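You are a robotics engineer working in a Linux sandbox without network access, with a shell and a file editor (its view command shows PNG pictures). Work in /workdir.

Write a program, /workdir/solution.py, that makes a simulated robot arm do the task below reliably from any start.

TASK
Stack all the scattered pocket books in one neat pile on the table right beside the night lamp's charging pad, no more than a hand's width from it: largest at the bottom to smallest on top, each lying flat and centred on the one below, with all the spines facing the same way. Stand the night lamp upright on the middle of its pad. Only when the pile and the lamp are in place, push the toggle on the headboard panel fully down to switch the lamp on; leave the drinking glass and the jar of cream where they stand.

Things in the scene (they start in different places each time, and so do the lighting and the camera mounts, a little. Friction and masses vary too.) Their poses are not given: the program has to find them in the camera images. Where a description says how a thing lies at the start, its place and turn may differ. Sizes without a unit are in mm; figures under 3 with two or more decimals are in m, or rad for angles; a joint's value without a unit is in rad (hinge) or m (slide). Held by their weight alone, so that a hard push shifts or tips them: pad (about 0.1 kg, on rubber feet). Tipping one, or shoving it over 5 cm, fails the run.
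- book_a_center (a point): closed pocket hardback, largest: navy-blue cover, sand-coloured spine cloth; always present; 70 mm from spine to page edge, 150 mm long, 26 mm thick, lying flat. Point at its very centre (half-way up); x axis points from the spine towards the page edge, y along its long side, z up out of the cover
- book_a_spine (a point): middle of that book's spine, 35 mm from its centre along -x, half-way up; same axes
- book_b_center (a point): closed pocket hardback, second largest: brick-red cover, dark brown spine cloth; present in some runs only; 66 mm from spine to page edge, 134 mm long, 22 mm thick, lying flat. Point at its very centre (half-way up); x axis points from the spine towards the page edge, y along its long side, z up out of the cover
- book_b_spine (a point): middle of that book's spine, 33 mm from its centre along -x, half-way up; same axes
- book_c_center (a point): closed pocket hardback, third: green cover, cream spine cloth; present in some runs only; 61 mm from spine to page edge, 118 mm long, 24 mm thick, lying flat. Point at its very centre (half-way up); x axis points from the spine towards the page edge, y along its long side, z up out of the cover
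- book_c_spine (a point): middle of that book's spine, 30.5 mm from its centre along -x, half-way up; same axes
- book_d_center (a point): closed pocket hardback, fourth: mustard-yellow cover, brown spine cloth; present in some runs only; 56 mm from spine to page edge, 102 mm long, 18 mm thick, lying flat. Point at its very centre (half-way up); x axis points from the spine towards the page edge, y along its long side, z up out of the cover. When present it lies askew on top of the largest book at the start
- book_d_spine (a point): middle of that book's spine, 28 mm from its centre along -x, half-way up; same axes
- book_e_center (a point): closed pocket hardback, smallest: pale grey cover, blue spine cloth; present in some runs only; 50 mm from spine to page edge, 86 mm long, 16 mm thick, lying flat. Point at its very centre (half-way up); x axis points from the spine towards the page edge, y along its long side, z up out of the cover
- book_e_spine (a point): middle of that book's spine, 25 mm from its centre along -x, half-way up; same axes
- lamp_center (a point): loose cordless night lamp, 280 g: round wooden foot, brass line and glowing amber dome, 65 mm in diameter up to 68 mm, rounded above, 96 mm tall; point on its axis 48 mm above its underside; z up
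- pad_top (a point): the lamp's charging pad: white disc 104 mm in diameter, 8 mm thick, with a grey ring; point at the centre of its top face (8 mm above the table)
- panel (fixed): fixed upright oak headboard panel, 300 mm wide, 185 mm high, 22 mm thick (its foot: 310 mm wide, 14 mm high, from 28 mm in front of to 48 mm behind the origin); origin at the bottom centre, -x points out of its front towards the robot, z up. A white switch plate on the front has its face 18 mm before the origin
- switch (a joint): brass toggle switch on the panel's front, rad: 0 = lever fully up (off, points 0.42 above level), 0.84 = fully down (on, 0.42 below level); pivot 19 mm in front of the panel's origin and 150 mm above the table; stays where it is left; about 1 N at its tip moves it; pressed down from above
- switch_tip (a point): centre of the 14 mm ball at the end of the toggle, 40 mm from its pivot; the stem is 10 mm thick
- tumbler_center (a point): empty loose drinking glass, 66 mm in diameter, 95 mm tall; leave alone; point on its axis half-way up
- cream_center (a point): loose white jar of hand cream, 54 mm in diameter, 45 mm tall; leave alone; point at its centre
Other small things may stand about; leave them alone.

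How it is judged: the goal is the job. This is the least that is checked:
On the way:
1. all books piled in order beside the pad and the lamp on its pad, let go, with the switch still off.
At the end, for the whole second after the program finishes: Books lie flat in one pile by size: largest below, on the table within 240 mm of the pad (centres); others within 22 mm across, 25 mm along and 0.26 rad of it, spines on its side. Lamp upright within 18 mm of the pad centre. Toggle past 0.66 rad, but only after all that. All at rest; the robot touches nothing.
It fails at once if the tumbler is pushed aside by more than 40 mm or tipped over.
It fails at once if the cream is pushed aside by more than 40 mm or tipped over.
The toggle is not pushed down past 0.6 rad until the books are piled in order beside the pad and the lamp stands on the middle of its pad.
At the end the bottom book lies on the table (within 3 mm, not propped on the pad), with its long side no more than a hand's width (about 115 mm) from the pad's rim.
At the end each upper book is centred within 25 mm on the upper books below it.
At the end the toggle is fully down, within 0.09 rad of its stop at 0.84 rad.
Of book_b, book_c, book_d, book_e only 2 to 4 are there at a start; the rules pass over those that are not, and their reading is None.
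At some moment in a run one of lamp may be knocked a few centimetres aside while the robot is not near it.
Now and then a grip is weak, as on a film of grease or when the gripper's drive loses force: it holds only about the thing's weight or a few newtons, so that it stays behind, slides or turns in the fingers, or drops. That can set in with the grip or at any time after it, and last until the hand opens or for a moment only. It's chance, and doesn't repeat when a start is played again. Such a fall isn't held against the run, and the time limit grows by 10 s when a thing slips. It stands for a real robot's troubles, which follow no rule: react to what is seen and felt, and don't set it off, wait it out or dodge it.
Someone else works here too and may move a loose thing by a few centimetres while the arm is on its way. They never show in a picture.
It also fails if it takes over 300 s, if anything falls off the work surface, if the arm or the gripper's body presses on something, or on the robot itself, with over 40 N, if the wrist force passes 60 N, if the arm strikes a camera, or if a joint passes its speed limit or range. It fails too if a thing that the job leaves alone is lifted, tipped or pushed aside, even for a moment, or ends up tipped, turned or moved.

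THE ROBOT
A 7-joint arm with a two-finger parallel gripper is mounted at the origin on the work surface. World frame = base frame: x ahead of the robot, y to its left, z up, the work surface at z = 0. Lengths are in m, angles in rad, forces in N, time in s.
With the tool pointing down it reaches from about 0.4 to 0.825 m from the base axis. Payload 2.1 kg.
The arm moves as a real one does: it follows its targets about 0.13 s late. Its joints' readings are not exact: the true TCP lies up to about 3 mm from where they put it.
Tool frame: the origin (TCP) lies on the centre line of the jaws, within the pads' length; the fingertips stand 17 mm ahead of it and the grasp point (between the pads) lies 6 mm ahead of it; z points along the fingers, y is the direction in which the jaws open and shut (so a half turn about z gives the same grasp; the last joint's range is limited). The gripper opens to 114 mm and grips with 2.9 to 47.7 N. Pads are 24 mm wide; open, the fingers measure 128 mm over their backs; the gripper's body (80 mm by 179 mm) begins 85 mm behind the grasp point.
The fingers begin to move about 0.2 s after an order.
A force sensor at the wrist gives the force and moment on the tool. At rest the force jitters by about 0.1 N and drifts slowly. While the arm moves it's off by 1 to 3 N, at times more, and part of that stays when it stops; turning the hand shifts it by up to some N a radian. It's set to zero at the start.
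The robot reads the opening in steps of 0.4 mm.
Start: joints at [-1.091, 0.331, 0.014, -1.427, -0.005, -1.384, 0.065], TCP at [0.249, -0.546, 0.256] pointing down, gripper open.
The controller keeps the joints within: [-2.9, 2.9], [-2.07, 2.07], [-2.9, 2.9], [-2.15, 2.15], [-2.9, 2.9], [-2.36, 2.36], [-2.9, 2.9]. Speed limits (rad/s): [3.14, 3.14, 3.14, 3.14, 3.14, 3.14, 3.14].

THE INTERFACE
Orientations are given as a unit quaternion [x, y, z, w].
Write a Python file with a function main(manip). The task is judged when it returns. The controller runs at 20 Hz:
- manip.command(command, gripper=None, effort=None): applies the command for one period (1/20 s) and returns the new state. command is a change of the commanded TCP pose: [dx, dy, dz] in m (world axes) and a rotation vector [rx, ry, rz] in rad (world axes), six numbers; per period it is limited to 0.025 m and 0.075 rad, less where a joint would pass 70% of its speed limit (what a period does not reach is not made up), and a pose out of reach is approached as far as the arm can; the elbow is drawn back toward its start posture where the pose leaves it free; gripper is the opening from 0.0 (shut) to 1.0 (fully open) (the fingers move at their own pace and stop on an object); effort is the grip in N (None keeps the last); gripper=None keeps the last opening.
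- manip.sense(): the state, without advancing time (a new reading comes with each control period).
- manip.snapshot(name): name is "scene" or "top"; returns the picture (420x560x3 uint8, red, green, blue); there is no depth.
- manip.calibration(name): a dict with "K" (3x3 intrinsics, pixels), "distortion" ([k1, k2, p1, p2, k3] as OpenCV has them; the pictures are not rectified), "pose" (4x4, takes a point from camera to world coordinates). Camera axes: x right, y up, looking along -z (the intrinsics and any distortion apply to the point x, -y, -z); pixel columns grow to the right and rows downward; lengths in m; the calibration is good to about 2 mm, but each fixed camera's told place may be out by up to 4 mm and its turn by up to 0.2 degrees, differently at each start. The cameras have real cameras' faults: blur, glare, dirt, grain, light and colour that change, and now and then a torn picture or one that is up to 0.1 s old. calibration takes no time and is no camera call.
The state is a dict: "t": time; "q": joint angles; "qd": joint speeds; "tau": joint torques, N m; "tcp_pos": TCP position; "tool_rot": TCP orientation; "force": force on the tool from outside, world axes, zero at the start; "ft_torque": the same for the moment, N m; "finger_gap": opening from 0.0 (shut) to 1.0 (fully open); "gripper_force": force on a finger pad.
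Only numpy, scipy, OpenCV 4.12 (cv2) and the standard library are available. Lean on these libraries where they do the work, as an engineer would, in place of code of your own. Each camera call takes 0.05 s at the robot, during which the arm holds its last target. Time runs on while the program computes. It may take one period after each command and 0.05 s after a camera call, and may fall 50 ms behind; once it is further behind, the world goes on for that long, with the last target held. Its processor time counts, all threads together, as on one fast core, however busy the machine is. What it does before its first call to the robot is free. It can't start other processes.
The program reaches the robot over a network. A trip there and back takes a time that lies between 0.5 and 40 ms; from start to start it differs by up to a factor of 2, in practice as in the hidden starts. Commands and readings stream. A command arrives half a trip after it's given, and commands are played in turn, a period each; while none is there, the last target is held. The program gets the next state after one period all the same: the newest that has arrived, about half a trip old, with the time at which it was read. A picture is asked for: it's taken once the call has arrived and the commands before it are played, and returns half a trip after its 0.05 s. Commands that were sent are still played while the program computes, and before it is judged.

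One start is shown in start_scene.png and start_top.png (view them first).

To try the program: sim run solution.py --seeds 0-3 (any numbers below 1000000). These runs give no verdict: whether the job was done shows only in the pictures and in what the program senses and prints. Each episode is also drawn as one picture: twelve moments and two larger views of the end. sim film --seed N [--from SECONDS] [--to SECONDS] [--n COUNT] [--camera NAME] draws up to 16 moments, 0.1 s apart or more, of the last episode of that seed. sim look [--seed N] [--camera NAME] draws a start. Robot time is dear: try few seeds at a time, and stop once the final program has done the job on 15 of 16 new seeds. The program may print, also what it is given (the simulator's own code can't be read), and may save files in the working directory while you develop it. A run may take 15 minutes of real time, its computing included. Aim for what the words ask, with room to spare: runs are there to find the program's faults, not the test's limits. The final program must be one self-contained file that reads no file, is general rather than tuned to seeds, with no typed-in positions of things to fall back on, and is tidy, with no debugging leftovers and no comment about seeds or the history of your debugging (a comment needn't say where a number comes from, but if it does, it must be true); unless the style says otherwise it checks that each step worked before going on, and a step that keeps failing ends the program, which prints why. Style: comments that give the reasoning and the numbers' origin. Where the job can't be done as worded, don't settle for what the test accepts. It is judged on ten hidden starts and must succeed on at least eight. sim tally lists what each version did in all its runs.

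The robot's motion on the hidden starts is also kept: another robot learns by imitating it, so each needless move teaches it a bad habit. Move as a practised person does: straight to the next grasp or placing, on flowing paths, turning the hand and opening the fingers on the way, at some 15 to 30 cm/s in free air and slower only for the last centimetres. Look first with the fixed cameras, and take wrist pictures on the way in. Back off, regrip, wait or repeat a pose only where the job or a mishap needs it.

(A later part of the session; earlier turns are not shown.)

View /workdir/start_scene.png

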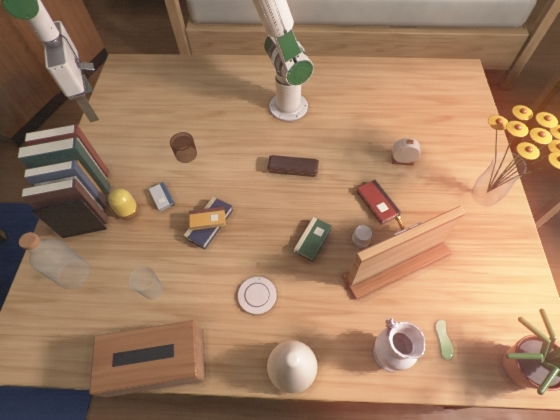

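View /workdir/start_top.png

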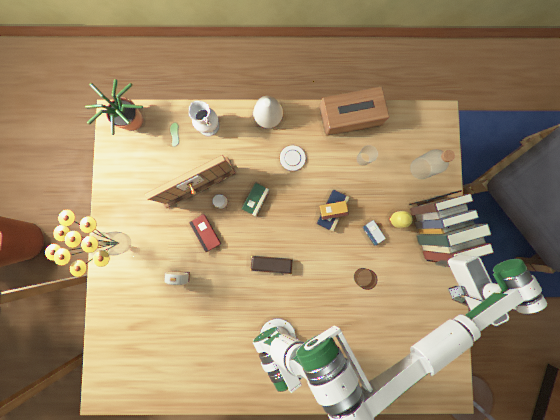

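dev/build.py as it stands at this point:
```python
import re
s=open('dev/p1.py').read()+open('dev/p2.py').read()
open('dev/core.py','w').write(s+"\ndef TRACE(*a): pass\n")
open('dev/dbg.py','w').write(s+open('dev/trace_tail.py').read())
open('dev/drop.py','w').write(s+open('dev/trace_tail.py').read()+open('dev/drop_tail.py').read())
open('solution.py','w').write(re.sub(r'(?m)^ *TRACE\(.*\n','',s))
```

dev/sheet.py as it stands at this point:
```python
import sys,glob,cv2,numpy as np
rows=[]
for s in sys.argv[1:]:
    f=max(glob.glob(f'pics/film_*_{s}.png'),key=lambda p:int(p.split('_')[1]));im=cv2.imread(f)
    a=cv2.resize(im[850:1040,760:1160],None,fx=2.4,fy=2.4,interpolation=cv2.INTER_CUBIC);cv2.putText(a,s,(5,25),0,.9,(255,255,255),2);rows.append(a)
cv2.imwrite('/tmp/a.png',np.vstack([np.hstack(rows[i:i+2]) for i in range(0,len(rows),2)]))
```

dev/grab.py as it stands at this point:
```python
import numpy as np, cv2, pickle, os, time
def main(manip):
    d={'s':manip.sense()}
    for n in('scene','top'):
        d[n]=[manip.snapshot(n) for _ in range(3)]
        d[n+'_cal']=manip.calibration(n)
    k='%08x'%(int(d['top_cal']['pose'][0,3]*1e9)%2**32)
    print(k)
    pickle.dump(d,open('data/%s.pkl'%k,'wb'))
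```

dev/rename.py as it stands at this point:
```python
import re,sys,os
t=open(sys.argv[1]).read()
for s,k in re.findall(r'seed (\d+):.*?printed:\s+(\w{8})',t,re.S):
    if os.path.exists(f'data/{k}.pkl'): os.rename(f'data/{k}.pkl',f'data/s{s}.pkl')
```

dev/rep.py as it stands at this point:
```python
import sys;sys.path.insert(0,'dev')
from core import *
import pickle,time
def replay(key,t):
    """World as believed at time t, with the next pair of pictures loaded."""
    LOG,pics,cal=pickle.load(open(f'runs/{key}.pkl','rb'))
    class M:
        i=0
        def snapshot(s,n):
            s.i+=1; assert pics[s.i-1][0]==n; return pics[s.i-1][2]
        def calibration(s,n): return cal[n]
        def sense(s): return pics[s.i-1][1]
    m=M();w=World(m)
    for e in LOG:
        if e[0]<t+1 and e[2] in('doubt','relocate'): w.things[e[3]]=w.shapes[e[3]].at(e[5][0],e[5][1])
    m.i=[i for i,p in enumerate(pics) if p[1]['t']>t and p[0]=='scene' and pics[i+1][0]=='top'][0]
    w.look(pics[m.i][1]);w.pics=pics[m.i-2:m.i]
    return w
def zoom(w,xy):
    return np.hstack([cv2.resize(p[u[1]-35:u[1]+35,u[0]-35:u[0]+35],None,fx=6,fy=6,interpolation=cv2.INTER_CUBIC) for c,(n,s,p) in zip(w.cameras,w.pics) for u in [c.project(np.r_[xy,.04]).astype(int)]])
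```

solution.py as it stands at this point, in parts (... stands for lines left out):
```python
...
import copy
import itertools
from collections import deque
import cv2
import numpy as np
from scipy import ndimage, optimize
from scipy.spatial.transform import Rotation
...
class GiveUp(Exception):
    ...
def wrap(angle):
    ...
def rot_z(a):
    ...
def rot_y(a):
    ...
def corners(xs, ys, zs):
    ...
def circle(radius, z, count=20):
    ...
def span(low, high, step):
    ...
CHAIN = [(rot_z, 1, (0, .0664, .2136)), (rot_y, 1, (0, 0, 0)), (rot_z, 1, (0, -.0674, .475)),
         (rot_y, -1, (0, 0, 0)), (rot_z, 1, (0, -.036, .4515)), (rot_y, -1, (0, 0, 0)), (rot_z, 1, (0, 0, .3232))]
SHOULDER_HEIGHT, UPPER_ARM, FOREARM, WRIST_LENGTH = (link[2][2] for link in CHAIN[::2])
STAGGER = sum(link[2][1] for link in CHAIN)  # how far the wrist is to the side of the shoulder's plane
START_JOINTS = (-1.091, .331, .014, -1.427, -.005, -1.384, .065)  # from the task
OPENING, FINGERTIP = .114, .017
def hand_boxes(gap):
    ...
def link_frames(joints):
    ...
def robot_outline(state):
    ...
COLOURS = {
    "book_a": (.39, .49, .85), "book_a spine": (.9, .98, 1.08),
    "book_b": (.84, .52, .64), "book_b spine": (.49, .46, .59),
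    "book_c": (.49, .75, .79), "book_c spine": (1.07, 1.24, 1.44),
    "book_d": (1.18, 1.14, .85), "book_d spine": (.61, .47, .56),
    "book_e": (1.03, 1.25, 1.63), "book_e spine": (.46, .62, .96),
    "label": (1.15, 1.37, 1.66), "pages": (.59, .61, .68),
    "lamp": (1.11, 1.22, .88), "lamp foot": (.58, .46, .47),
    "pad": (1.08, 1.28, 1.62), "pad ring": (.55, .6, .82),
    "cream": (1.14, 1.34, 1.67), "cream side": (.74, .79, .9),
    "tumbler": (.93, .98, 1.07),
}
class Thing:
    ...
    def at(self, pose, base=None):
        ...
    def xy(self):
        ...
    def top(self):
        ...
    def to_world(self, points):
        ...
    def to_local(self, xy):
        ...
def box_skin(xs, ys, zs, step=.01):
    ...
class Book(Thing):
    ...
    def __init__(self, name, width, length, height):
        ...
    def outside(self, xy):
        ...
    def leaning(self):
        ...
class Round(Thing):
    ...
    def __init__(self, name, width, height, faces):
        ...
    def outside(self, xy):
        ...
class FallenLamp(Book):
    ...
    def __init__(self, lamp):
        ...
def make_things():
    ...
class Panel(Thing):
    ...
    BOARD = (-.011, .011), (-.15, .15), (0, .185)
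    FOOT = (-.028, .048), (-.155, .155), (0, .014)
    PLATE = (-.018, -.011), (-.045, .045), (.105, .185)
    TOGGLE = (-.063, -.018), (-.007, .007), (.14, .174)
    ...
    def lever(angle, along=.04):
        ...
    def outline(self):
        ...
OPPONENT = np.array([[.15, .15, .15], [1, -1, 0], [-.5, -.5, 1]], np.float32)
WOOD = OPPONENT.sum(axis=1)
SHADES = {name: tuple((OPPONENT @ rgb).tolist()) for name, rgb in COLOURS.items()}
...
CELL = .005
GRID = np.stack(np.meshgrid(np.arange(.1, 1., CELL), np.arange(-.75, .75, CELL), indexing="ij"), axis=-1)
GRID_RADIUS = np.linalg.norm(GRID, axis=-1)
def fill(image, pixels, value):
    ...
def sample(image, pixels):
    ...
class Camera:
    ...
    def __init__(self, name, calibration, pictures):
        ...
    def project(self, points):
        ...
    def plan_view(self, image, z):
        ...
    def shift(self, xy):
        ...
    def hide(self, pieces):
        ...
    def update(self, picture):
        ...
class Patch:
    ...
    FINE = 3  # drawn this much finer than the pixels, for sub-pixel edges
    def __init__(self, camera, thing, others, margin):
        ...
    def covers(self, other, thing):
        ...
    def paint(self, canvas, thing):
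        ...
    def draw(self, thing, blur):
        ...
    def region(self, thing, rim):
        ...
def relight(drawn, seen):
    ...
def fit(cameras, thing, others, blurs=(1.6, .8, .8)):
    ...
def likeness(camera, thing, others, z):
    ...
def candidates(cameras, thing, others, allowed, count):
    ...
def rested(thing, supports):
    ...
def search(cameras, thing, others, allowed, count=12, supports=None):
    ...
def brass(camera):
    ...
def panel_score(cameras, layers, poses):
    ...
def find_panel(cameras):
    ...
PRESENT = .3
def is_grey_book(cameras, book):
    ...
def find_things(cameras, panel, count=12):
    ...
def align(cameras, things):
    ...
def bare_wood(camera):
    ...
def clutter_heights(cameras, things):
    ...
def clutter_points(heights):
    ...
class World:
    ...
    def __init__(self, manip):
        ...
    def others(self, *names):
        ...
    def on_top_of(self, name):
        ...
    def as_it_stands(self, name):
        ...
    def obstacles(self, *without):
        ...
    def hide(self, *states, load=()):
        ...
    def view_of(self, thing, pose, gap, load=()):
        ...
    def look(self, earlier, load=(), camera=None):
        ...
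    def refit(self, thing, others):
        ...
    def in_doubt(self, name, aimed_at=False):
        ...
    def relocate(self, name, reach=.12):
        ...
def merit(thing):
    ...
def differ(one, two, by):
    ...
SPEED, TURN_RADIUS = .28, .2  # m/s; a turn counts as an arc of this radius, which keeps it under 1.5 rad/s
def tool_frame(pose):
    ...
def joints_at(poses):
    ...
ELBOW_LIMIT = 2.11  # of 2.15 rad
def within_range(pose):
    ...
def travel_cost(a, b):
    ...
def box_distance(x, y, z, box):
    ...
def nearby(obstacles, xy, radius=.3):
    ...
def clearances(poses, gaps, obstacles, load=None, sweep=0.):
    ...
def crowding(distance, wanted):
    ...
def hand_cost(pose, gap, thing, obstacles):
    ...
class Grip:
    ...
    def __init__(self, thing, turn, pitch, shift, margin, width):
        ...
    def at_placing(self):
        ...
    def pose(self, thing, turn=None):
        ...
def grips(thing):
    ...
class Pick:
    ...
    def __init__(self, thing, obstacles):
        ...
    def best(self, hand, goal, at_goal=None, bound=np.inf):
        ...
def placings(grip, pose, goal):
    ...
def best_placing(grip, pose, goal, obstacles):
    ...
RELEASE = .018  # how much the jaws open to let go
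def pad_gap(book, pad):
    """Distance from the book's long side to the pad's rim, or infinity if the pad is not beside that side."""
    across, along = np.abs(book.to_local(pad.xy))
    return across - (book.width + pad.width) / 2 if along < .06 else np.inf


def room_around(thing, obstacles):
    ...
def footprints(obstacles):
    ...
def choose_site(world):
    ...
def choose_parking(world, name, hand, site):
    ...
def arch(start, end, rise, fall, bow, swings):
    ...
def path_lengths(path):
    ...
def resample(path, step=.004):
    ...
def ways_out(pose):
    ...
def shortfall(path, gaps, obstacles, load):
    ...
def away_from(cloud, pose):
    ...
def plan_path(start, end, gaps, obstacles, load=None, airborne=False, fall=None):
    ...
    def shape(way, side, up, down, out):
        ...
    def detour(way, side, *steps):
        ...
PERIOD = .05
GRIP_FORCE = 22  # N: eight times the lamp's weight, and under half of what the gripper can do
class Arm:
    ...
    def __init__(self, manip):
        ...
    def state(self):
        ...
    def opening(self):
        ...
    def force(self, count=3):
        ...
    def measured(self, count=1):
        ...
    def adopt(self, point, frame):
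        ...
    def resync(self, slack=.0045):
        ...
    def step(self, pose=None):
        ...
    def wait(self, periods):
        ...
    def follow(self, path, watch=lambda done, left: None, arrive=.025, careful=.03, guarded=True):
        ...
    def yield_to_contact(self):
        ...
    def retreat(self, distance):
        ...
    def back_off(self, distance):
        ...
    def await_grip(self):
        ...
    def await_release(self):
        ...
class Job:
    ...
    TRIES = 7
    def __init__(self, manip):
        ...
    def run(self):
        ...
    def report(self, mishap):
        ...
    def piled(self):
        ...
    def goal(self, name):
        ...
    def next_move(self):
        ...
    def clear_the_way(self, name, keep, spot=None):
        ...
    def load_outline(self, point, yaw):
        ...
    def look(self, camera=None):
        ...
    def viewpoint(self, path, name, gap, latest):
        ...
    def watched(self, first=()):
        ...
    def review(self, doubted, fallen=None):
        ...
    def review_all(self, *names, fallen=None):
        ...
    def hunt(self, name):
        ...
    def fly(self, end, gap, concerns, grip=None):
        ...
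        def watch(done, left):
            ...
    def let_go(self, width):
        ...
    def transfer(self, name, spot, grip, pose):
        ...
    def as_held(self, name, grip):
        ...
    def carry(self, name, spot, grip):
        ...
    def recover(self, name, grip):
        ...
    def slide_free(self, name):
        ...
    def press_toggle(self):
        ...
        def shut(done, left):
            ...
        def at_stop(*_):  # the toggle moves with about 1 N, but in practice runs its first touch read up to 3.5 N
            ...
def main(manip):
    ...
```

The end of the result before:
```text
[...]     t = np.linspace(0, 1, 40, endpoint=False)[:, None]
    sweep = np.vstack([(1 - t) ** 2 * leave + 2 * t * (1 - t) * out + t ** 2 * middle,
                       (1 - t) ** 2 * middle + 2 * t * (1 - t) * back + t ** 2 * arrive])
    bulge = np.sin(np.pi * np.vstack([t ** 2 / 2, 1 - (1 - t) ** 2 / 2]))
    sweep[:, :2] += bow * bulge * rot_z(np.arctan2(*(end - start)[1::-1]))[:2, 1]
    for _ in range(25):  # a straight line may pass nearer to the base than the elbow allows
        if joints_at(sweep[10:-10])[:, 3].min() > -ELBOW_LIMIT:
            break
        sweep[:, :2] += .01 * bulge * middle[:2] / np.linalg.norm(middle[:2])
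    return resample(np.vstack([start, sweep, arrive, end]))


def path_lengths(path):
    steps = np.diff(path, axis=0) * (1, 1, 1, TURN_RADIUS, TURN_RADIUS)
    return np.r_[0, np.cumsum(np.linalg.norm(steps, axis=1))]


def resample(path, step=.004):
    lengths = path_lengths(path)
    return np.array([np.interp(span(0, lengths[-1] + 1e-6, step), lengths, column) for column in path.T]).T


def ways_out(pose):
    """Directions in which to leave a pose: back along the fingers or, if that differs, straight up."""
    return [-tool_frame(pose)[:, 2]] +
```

```bash
cd /workdir; export OMP_NUM_THREADS=1; sed -i 's|/ 2 if along < .06 else np.inf|/ 2 if along < book.length / 2 else np.inf|' dev/p2.py; python3 dev/build.py; md5sum solution.py; python3 dev/dry.py 0 12 | cut -c1-110; sim run solution.py --seeds 500-505 | grep -v drawn;  python3 dev/sheet.py 500 501 502 503 504 505
```

View /tmp/a.png

```text
b8e3b08b88b3673e49d86e1545cf3b14  solution.py
0 dP b(p0.00 s15 m13)[F book_d 9] c(p-0.15 s0 m13) d e p gap 53 L 5.6 t 0.25 0.11
1 dP a c d e p gap 55 L 5.8 t 0.12 0.12
2 dP a[F book_d 12] c d e(p0.15 s0 m13) p gap 55 L 5.1 t 0.16 0.13
3 dP(p0.00 s15 m13) a(p-0.15 s30 m13) b d(p-0.15 s0 m13) e p gap 55 L 6.1 t 0.19 0.28
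4 dP a(p0.45 s0 m13) b d p gap 55 L 4.6 t 0.09 0.15
5 dP a b c(p0.60 s0 m13) d e p gap 55 L 6.9 t 0.10 0.20
6 dP a b d e p gap 55 L 5.4 t 0.09 0.15
7 dP a c d e p gap 55 L 4.9 t 0.15 0.12
8 dP a b c d e p gap 55 L 6.7 t 0.08 0.13
9 dP a(p0.30 s0 m13) b c(p-0.15 s0 m13) d e p gap 55 L 7.7 t 0.48 0.31
10 dP(p0.30 s0 m13) a b c d(p0.30 s0 m13) e p gap 55 L 6.5 t 1.26 0.21
11 dP a b[F book_e 12] c(p0.00 s-15 m13)[F clutter 12] d e p gap 55 L 6.5 t 0.10 0.16
seed 500: ran (33.62 s, 1.48 s of it while the program computed)
  peaks (forces smoothed over 0.04 s; joint_speed as a share of its limit): {'wrist_N': 10.05, 'joint_speed': 0.55}; upsets: ['pad was moved 22 mm at 9.0 s']
  printed:
    9.5 s: pad is 20 mm from where it was expected
    done: books piled, lamp on its pad, switch on
seed 501: ran (52.64 s, 1.96 s of it while the program computed)
  peaks (forces smoothed over 0.04 s; joint_speed as a share of its limit): {'wrist_N': 11.26, 'joint_speed': 0.41}; upsets: ['lamp knocked at 35.8 s']
  printed:
    8.5 s: touched something on the way to book_a
    9.0 s: book_a is 9 mm from where it was expected
    37.2 s: lamp is 42 mm from where it was expected
    done: books piled, lamp on its pad, switch on
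seed 502: ran (31.68 s, 2.15 s of it while the program computed)
  peaks (forces smoothed over 0.04 s; joint_speed as a share of its limit): {'wrist_N': 8.14, 'joint_speed': 0.48}; upsets: ['pad was moved 20 mm at 3.8 s']
  printed:
    5.0 s: pad is 19 mm from where it was expected
    done: books piled, lamp on its pad, switch on
seed 503: ran (55.15 s, 1.82 s of it while the program computed)
  peaks (forces smoothed over 0.04 s; joint_speed as a share of its limit): {'wrist_N': 12.57, 'joint_speed': 0.39}; upsets: ['lamp knocked at 8.3 s']
  printed:
    10.8 s: lamp is 50 mm from where it was expected
    24.4 s: book_c slipped out of the fingers
    done: books piled, lamp on its pad, switch on
seed 504: ran (49.83 s, 2.28 s of it while the program computed)
  peaks (forces smoothed over 0.04 s; joint_speed as a share of its limit): {'wrist_N': 12.71, 'joint_speed': 0.56}; upsets: ['lamp knocked at 38.5 s']
  printed:
    39.1 s: lamp is 68 mm from where it was expected
    done: books piled, lamp on its pad, switch on
seed 505: ran (39.89 s, 1.68 s of it while the program computed)
  peaks (forces smoothed over 0.04 s; joint_speed as a share of its limit): {'wrist_N': 8.92, 'joint_speed': 0.34}; upsets: ['lamp knocked at 19.7 s']
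  printed:
    21.9 s: lamp is 50 mm from where it was expected
    done: books piled, lamp on its pad, switch on
6 run
```

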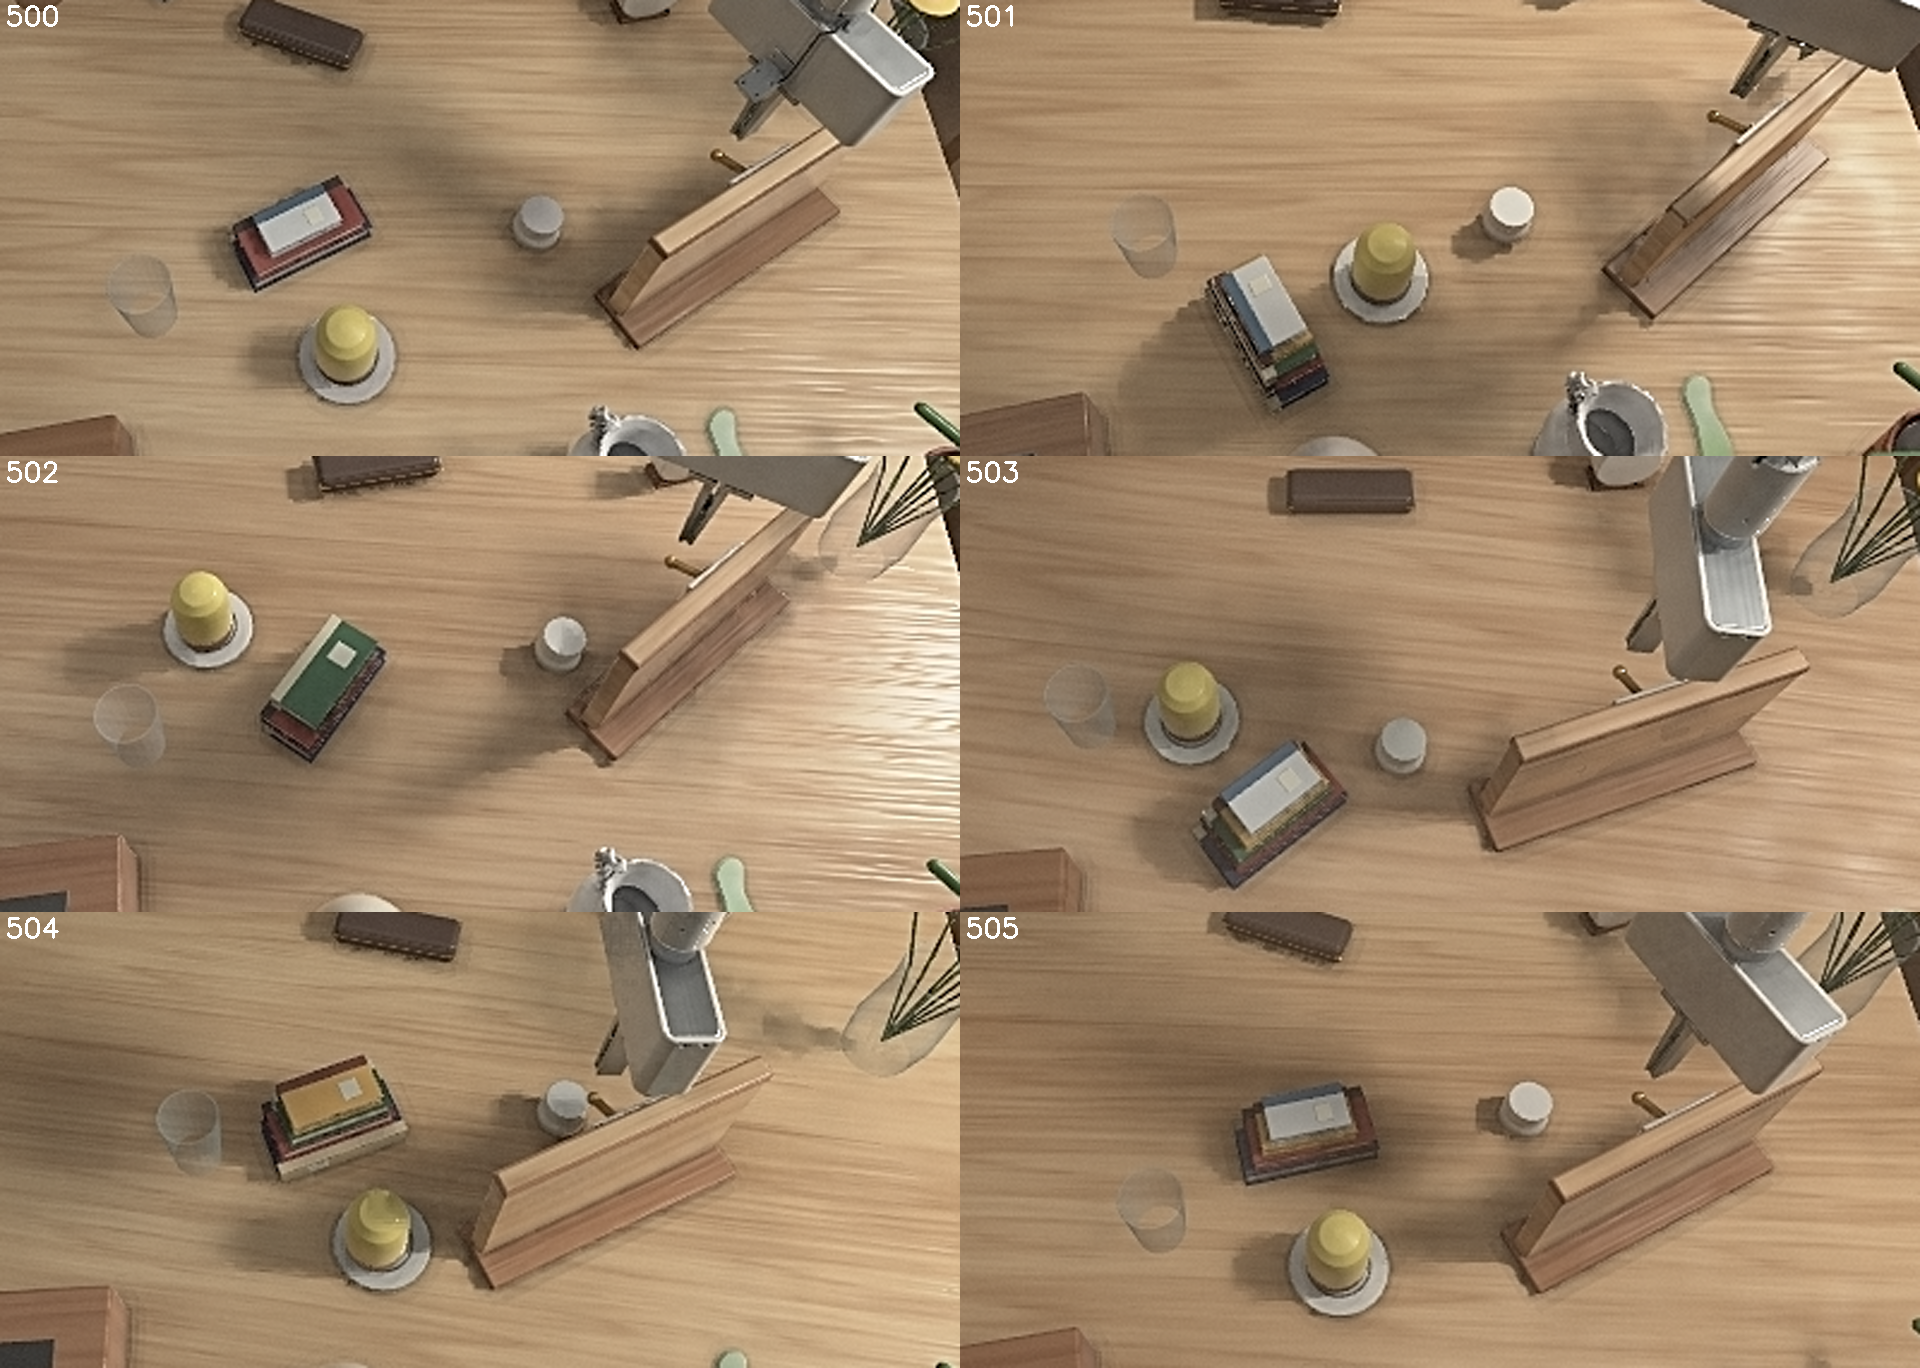

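```bash
cd /workdir; ls pics | grep _504; sim film --seed 504 --from 6 --to 21 --n 16 --camera scene; python3 - <<'EOF'
import cv2,glob,numpy as np
im=cv2.imread(glob.glob('pics/film_*_504.png')[0])
a=cv2.resize(im[890:990,850:950],None,fx=9,fy=9,interpolation=cv2.INTER_CUBIC);b=cv2.resize(im[830:930,230:330],None,fx=9,fy=9,interpolation=cv2.INTER_CUBIC)
cv2.imwrite('/tmp/a.png',np.hstack([a,b]))
EOF
```

View /tmp/a.png

```text
film_157_504.png
picture: /workdir/pics/part_4_504.png
```

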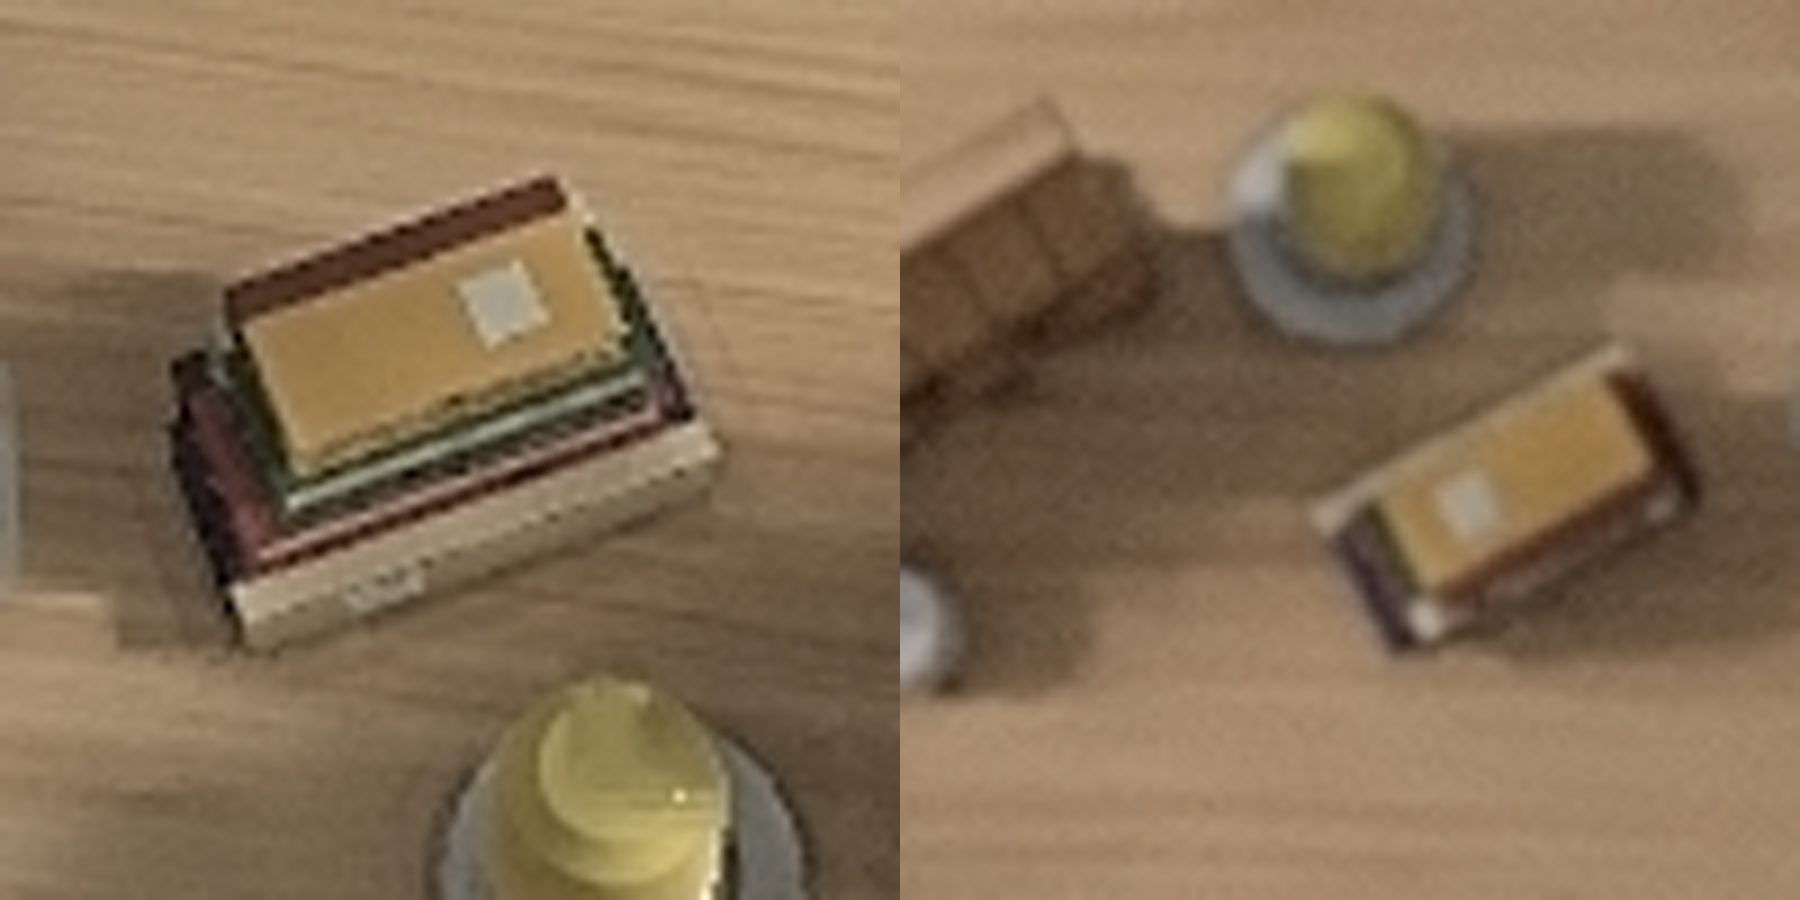

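```bash
cd /workdir; export OMP_NUM_THREADS=1; sim run dev/grab.py --seeds 501,504,406 > /tmp/g.txt; python3 dev/rename.py /tmp/g.txt; cat > dev/flip.py <<'EOF'
import sys;sys.path.insert(0,'dev')
from rep import *
W={}
for s in [*range(96),203,406,501,504]:
    d=pickle.load(open(f'data/s{s}.pkl','rb'))
    class M:
        i=0
        def snapshot(s,n): s.i+=1;return d[n][s.i%3]
        def calibration(s,n): return d[n+'_cal']
        def sense(s): return d['s']
    w=World(M())
    for n in w.books:
        b=w.things[n];o=w.others(n);B=(2.,1.6,1.,.8,.8)
        same=fit(w.cameras,b,o,B);fl=max((fit(w.cameras,b.at(b.pose+(*(rot_z(b.pose[2])[:2,0]*x),np.pi)),o,B) for x in(0,-.01,.01)),key=lambda t:t.quality)
        if same.quality-fl.quality<.15 or differ(b,same,.003): print(s,n,'now %.2f same %.2f flip %.2f'%(b.quality,same.quality,fl.quality),'drift %.1f'%(1e3*np.linalg.norm(same.xy-b.xy)),(b.to_local(fl.xy)*1e3).round(1),flush=True)
EOF
python3 dev/flip.py
```

```text
0 book_a now 0.74 same 0.74 flip 0.65 drift 0.3 [8.1 0.7]
1 book_a now 0.76 same 0.76 flip 0.68 drift 0.1 [10.7  0.3]
1 book_e now 0.90 same 0.90 flip 0.75 drift 0.0 [ 1.8 -0.3]
2 book_a now 0.80 same 0.80 flip 0.69 drift 0.1 [9.5 0.5]
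2 book_e now 0.79 same 0.79 flip 0.69 drift 0.2 [ 1.5 -0.1]
3 book_a now 0.58 same 0.58 flip 0.52 drift 0.2 [9.6 0.3]
6 book_a now 0.79 same 0.79 flip 0.78 drift 0.1 [9.9 0.4]
7 book_a now 0.69 same 0.69 flip 0.65 drift 0.0 [5.4 0.4]
7 book_e now 0.92 same 0.92 flip 0.81 drift 0.1 [1.3 0.2]
8 book_a now 0.69 same 0.69 flip 0.63 drift 0.3 [11.5 -0.2]
9 book_a now 0.75 same 0.75 flip 0.71 drift 0.3 [9.1 0.8]
10 book_a now 0.77 same 0.77 flip 0.76 drift 0.0 [12.  -0.2]
10 book_e now 0.90 same 0.90 flip 0.75 drift 0.2 [2.  0.5]
11 book_a now 0.79 same 0.79 flip 0.66 drift 0.0 [9.5 0.4]
13 book_a now 0.71 same 0.71 flip 0.65 drift 0.1 [9.5 0.5]
15 book_a now 0.78 same 0.78 flip 0.74 drift 0.1 [11.4 -0.1]
17 book_a now 0.82 same 0.82 flip 0.68 drift 0.1 [10.7 -0.2]
18 book_a now 0.63 same 0.63 flip 0.62 drift 0.1 [ 9.8 -0.4]
18 book_e now 0.87 same 0.87 flip 0.74 drift 0.0 [1.7 0.1]
19 book_a now 0.79 same 0.79 flip 0.73 drift 0.0 [9.2 0.4]
20 book_a now 0.77 same 0.77 flip 0.74 drift 0.0 [10.3  0.3]
20 book_e now 0.93 same 0.93 flip 0.79 drift 0.1 [ 1.6 -0.2]
21 book_a now 0.81 same 0.81 flip 0.74 drift 0.1 [10.7  0.1]
22 book_a now 0.69 same 0.69 flip 0.58 drift 0.1 [9.8 0.1]
25 book_a now 0.59 same 0.59 flip 0.57 drift 0.2 [7.  0.1]
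26 book_a now 0.81 same 0.81 flip 0.77 drift 0.0 [10.1  0. ]
28 book_a now 0.86 same 0.86 flip 0.76 drift 0.0 [11.1 -0.1]
29 book_a now 0.63 same 0.63 flip 0.57 drift 0.1 [10.6  0.1]
30 book_a now 0.76 same 0.76 flip 0.71 drift 0.1 [10.2  0.1]
31 book_a now 0.59 same 0.59 flip 0.57 drift 0.1 [10.3 -0.3]
32 book_a now 0.80 same 0.80 flip 0.80 drift 0.0 [10.8  0. ]
35 book_a now 0.83 same 0.83 flip 0.71 drift 0.0 [10.2  0.2]
37 book_a now 0.79 same 0.79 flip 0.75 drift 0.0 [11.2 -0.1]
38 book_a now 0.80 same 0.80 flip 0.72 drift 0.5 [10.1  0.5]
39 book_a now 0.70 same 0.71 flip 0.66 drift 0.2 [10.  -0.3]
40 book_a now 0.75 same 0.75 flip 0.69 drift 0.5 [11.2  0.1]
41 book_a now 0.83 same 0.83 flip 0.71 drift 0.1 [9.1 0.5]
42 book_a now 0.66 same 0.66 flip 0.59 drift 0.0 [8.2 0. ]
42 book_e now 0.89 same 0.89 flip 0.82 drift 0.1 [ 1.5 -0. ]
44 book_a now 0.75 same 0.75 flip 0.70 drift 0.0 [10.7 -0. ]
44 book_e now 0.87 same 0.87 flip 0.73 drift 0.1 [ 1.8 -0.1]
45 book_a now 0.73 same 0.73 flip 0.73 drift 0.1 [10.1  0. ]
45 book_e now 0.85 same 0.85 flip 0.73 drift 0.0 [2.3 0.1]
47 book_a now 0.80 same 0.80 flip 0.74 drift 0.1 [10.4 -0.2]
48 book_a now 0.66 same 0.66 flip 0.56 drift 0.3 [10.3  0.1]
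49 book_a now 0.72 same 0.72 flip 0.71 drift 0.0 [ 9.9 -0.2]
49 book_e now 0.91 same 0.91 flip 0.78 drift 0.1 [1.5 0.1]
52 book_a now 0.72 same 0.72 flip 0.73 drift 0.2 [10.7 -0.1]
53 book_a now 0.73 same 0.72 flip 0.72 drift 0.5 [ 9.8 -0.1]
54 book_a now 0.70 same 0.70 flip 0.62 drift 0.1 [10.   0.3]
55 book_a now 0.76 same 0.76 flip 0.69 drift 0.0 [ 9.9 -0. ]
57 book_a now 0.66 same 0.65 flip 0.60 drift 0.1 [10.2  0.6]
58 book_a now 0.67 same 0.67 flip 0.58 drift 0.0 [ 9.9 -0.2]
59 book_a now 0.64 same 0.64 flip 0.54 drift 0.0 [9.9 0.2]
60 book_a now 0.76 same 0.76 flip 0.70 drift 0.2 [7.2 0.7]
61 book_a now 0.85 same 0.85 flip 0.72 drift 0.0 [8.1 0.4]
63 book_a now 0.67 same 0.67 flip 0.63 drift 0.1 [11.5  0.1]
66 book_a now 0.59 same 0.60 flip 0.58 drift 0.1 [6.5 0. ]
66 book_e now 0.94 same 0.94 flip 0.79 drift 0.1 [ 1.7 -0.2]
67 book_a now 0.65 same 0.65 flip 0.55 drift 0.2 [ 7.3 -0.2]
68 book_e now 0.93 same 0.93 flip 0.78 drift 0.1 [ 0.8 -0. ]
70 book_a now 0.69 same 0.69 flip 0.67 drift 0.2 [10.4 -0.1]
71 book_a now 0.66 same 0.66 flip 0.64 drift 0.0 [6.5 0.4]
72 book_a now 0.80 same 0.80 flip 0.67 drift 0.1 [8.2 0.6]
73 book_a now 0.74 same 0.74 flip 0.67 drift 0.4 [10.6  0.7]
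73 book_e now 0.92 same 0.92 flip 0.79 drift 0.0 [ 1.8 -0.4]
74 book_a now 0.74 same 0.74 flip 0.68 drift 0.1 [9.2 0.3]
75 book_a now 0.85 same 0.85 flip 0.71 drift 0.1 [8.7 0.3]
76 book_a now 0.57 same 0.57 flip 0.50 drift 0.1 [4.6 0.2]
77 book_a now 0.55 same 0.55 flip 0.53 drift 0.2 [8.7 0. ]
78 book_a now 0.83 same 0.83 flip 0.76 drift 0.1 [11.2  0.2]
79 book_a now 0.79 same 0.79 flip 0.75 drift 0.0 [7.  0.2]
80 book_a now 0.76 same 0.76 flip 0.71 drift 0.1 [8.6 0.1]
80 book_e now 0.89 same 0.89 flip 0.77 drift 0.1 [ 2. -0.]
81 book_a now 0.63 same 0.63 flip 0.59 drift 0.1 [10.1 -0. ]
81 book_e now 0.92 same 0.92 flip 0.77 drift 0.1 [ 2.3 -0.2]
84 book_a now 0.82 same 0.82 flip 0.78 drift 0.0 [10.8  0.1]
86 book_a now 0.70 same 0.70 flip 0.72 drift 0.3 [10.5 -0. ]
86 book_e now 0.93 same 0.93 flip 0.79 drift 0.2 [1.9 0.2]
87 book_a now 0.79 same 0.79 flip 0.71 drift 0.2 [10.1  0.2]
88 book_a now 0.74 same 0.74 flip 0.74 drift 0.1 [10.5 -0.2]
89 book_a now 0.76 same 0.76 flip 0.72 drift 0.2 [10.   0.4]
93 book_e now 0.91 same 0.91 flip 0.79 drift 0.2 [2.3 0. ]
94 book_a now 0.77 same 0.76 flip 0.75 drift 0.0 [11.  0.]
203 book_a now 0.67 same 0.67 flip 0.58 drift 0.3 [6.9 0.7]
203 book_e now 0.90 same 0.90 flip 0.76 drift 0.1 [ 2.8 -0.2]
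406 book_a now 0.66 same 0.66 flip 0.67 drift 0.2 [3.7 0.2]
501 book_a now 0.78 same 0.78 flip 0.77 drift 0.1 [11.  -0.2]
504 book_a now 0.73 same 0.72 flip 0.70 drift 0.4 [10.1 -0.2]
```

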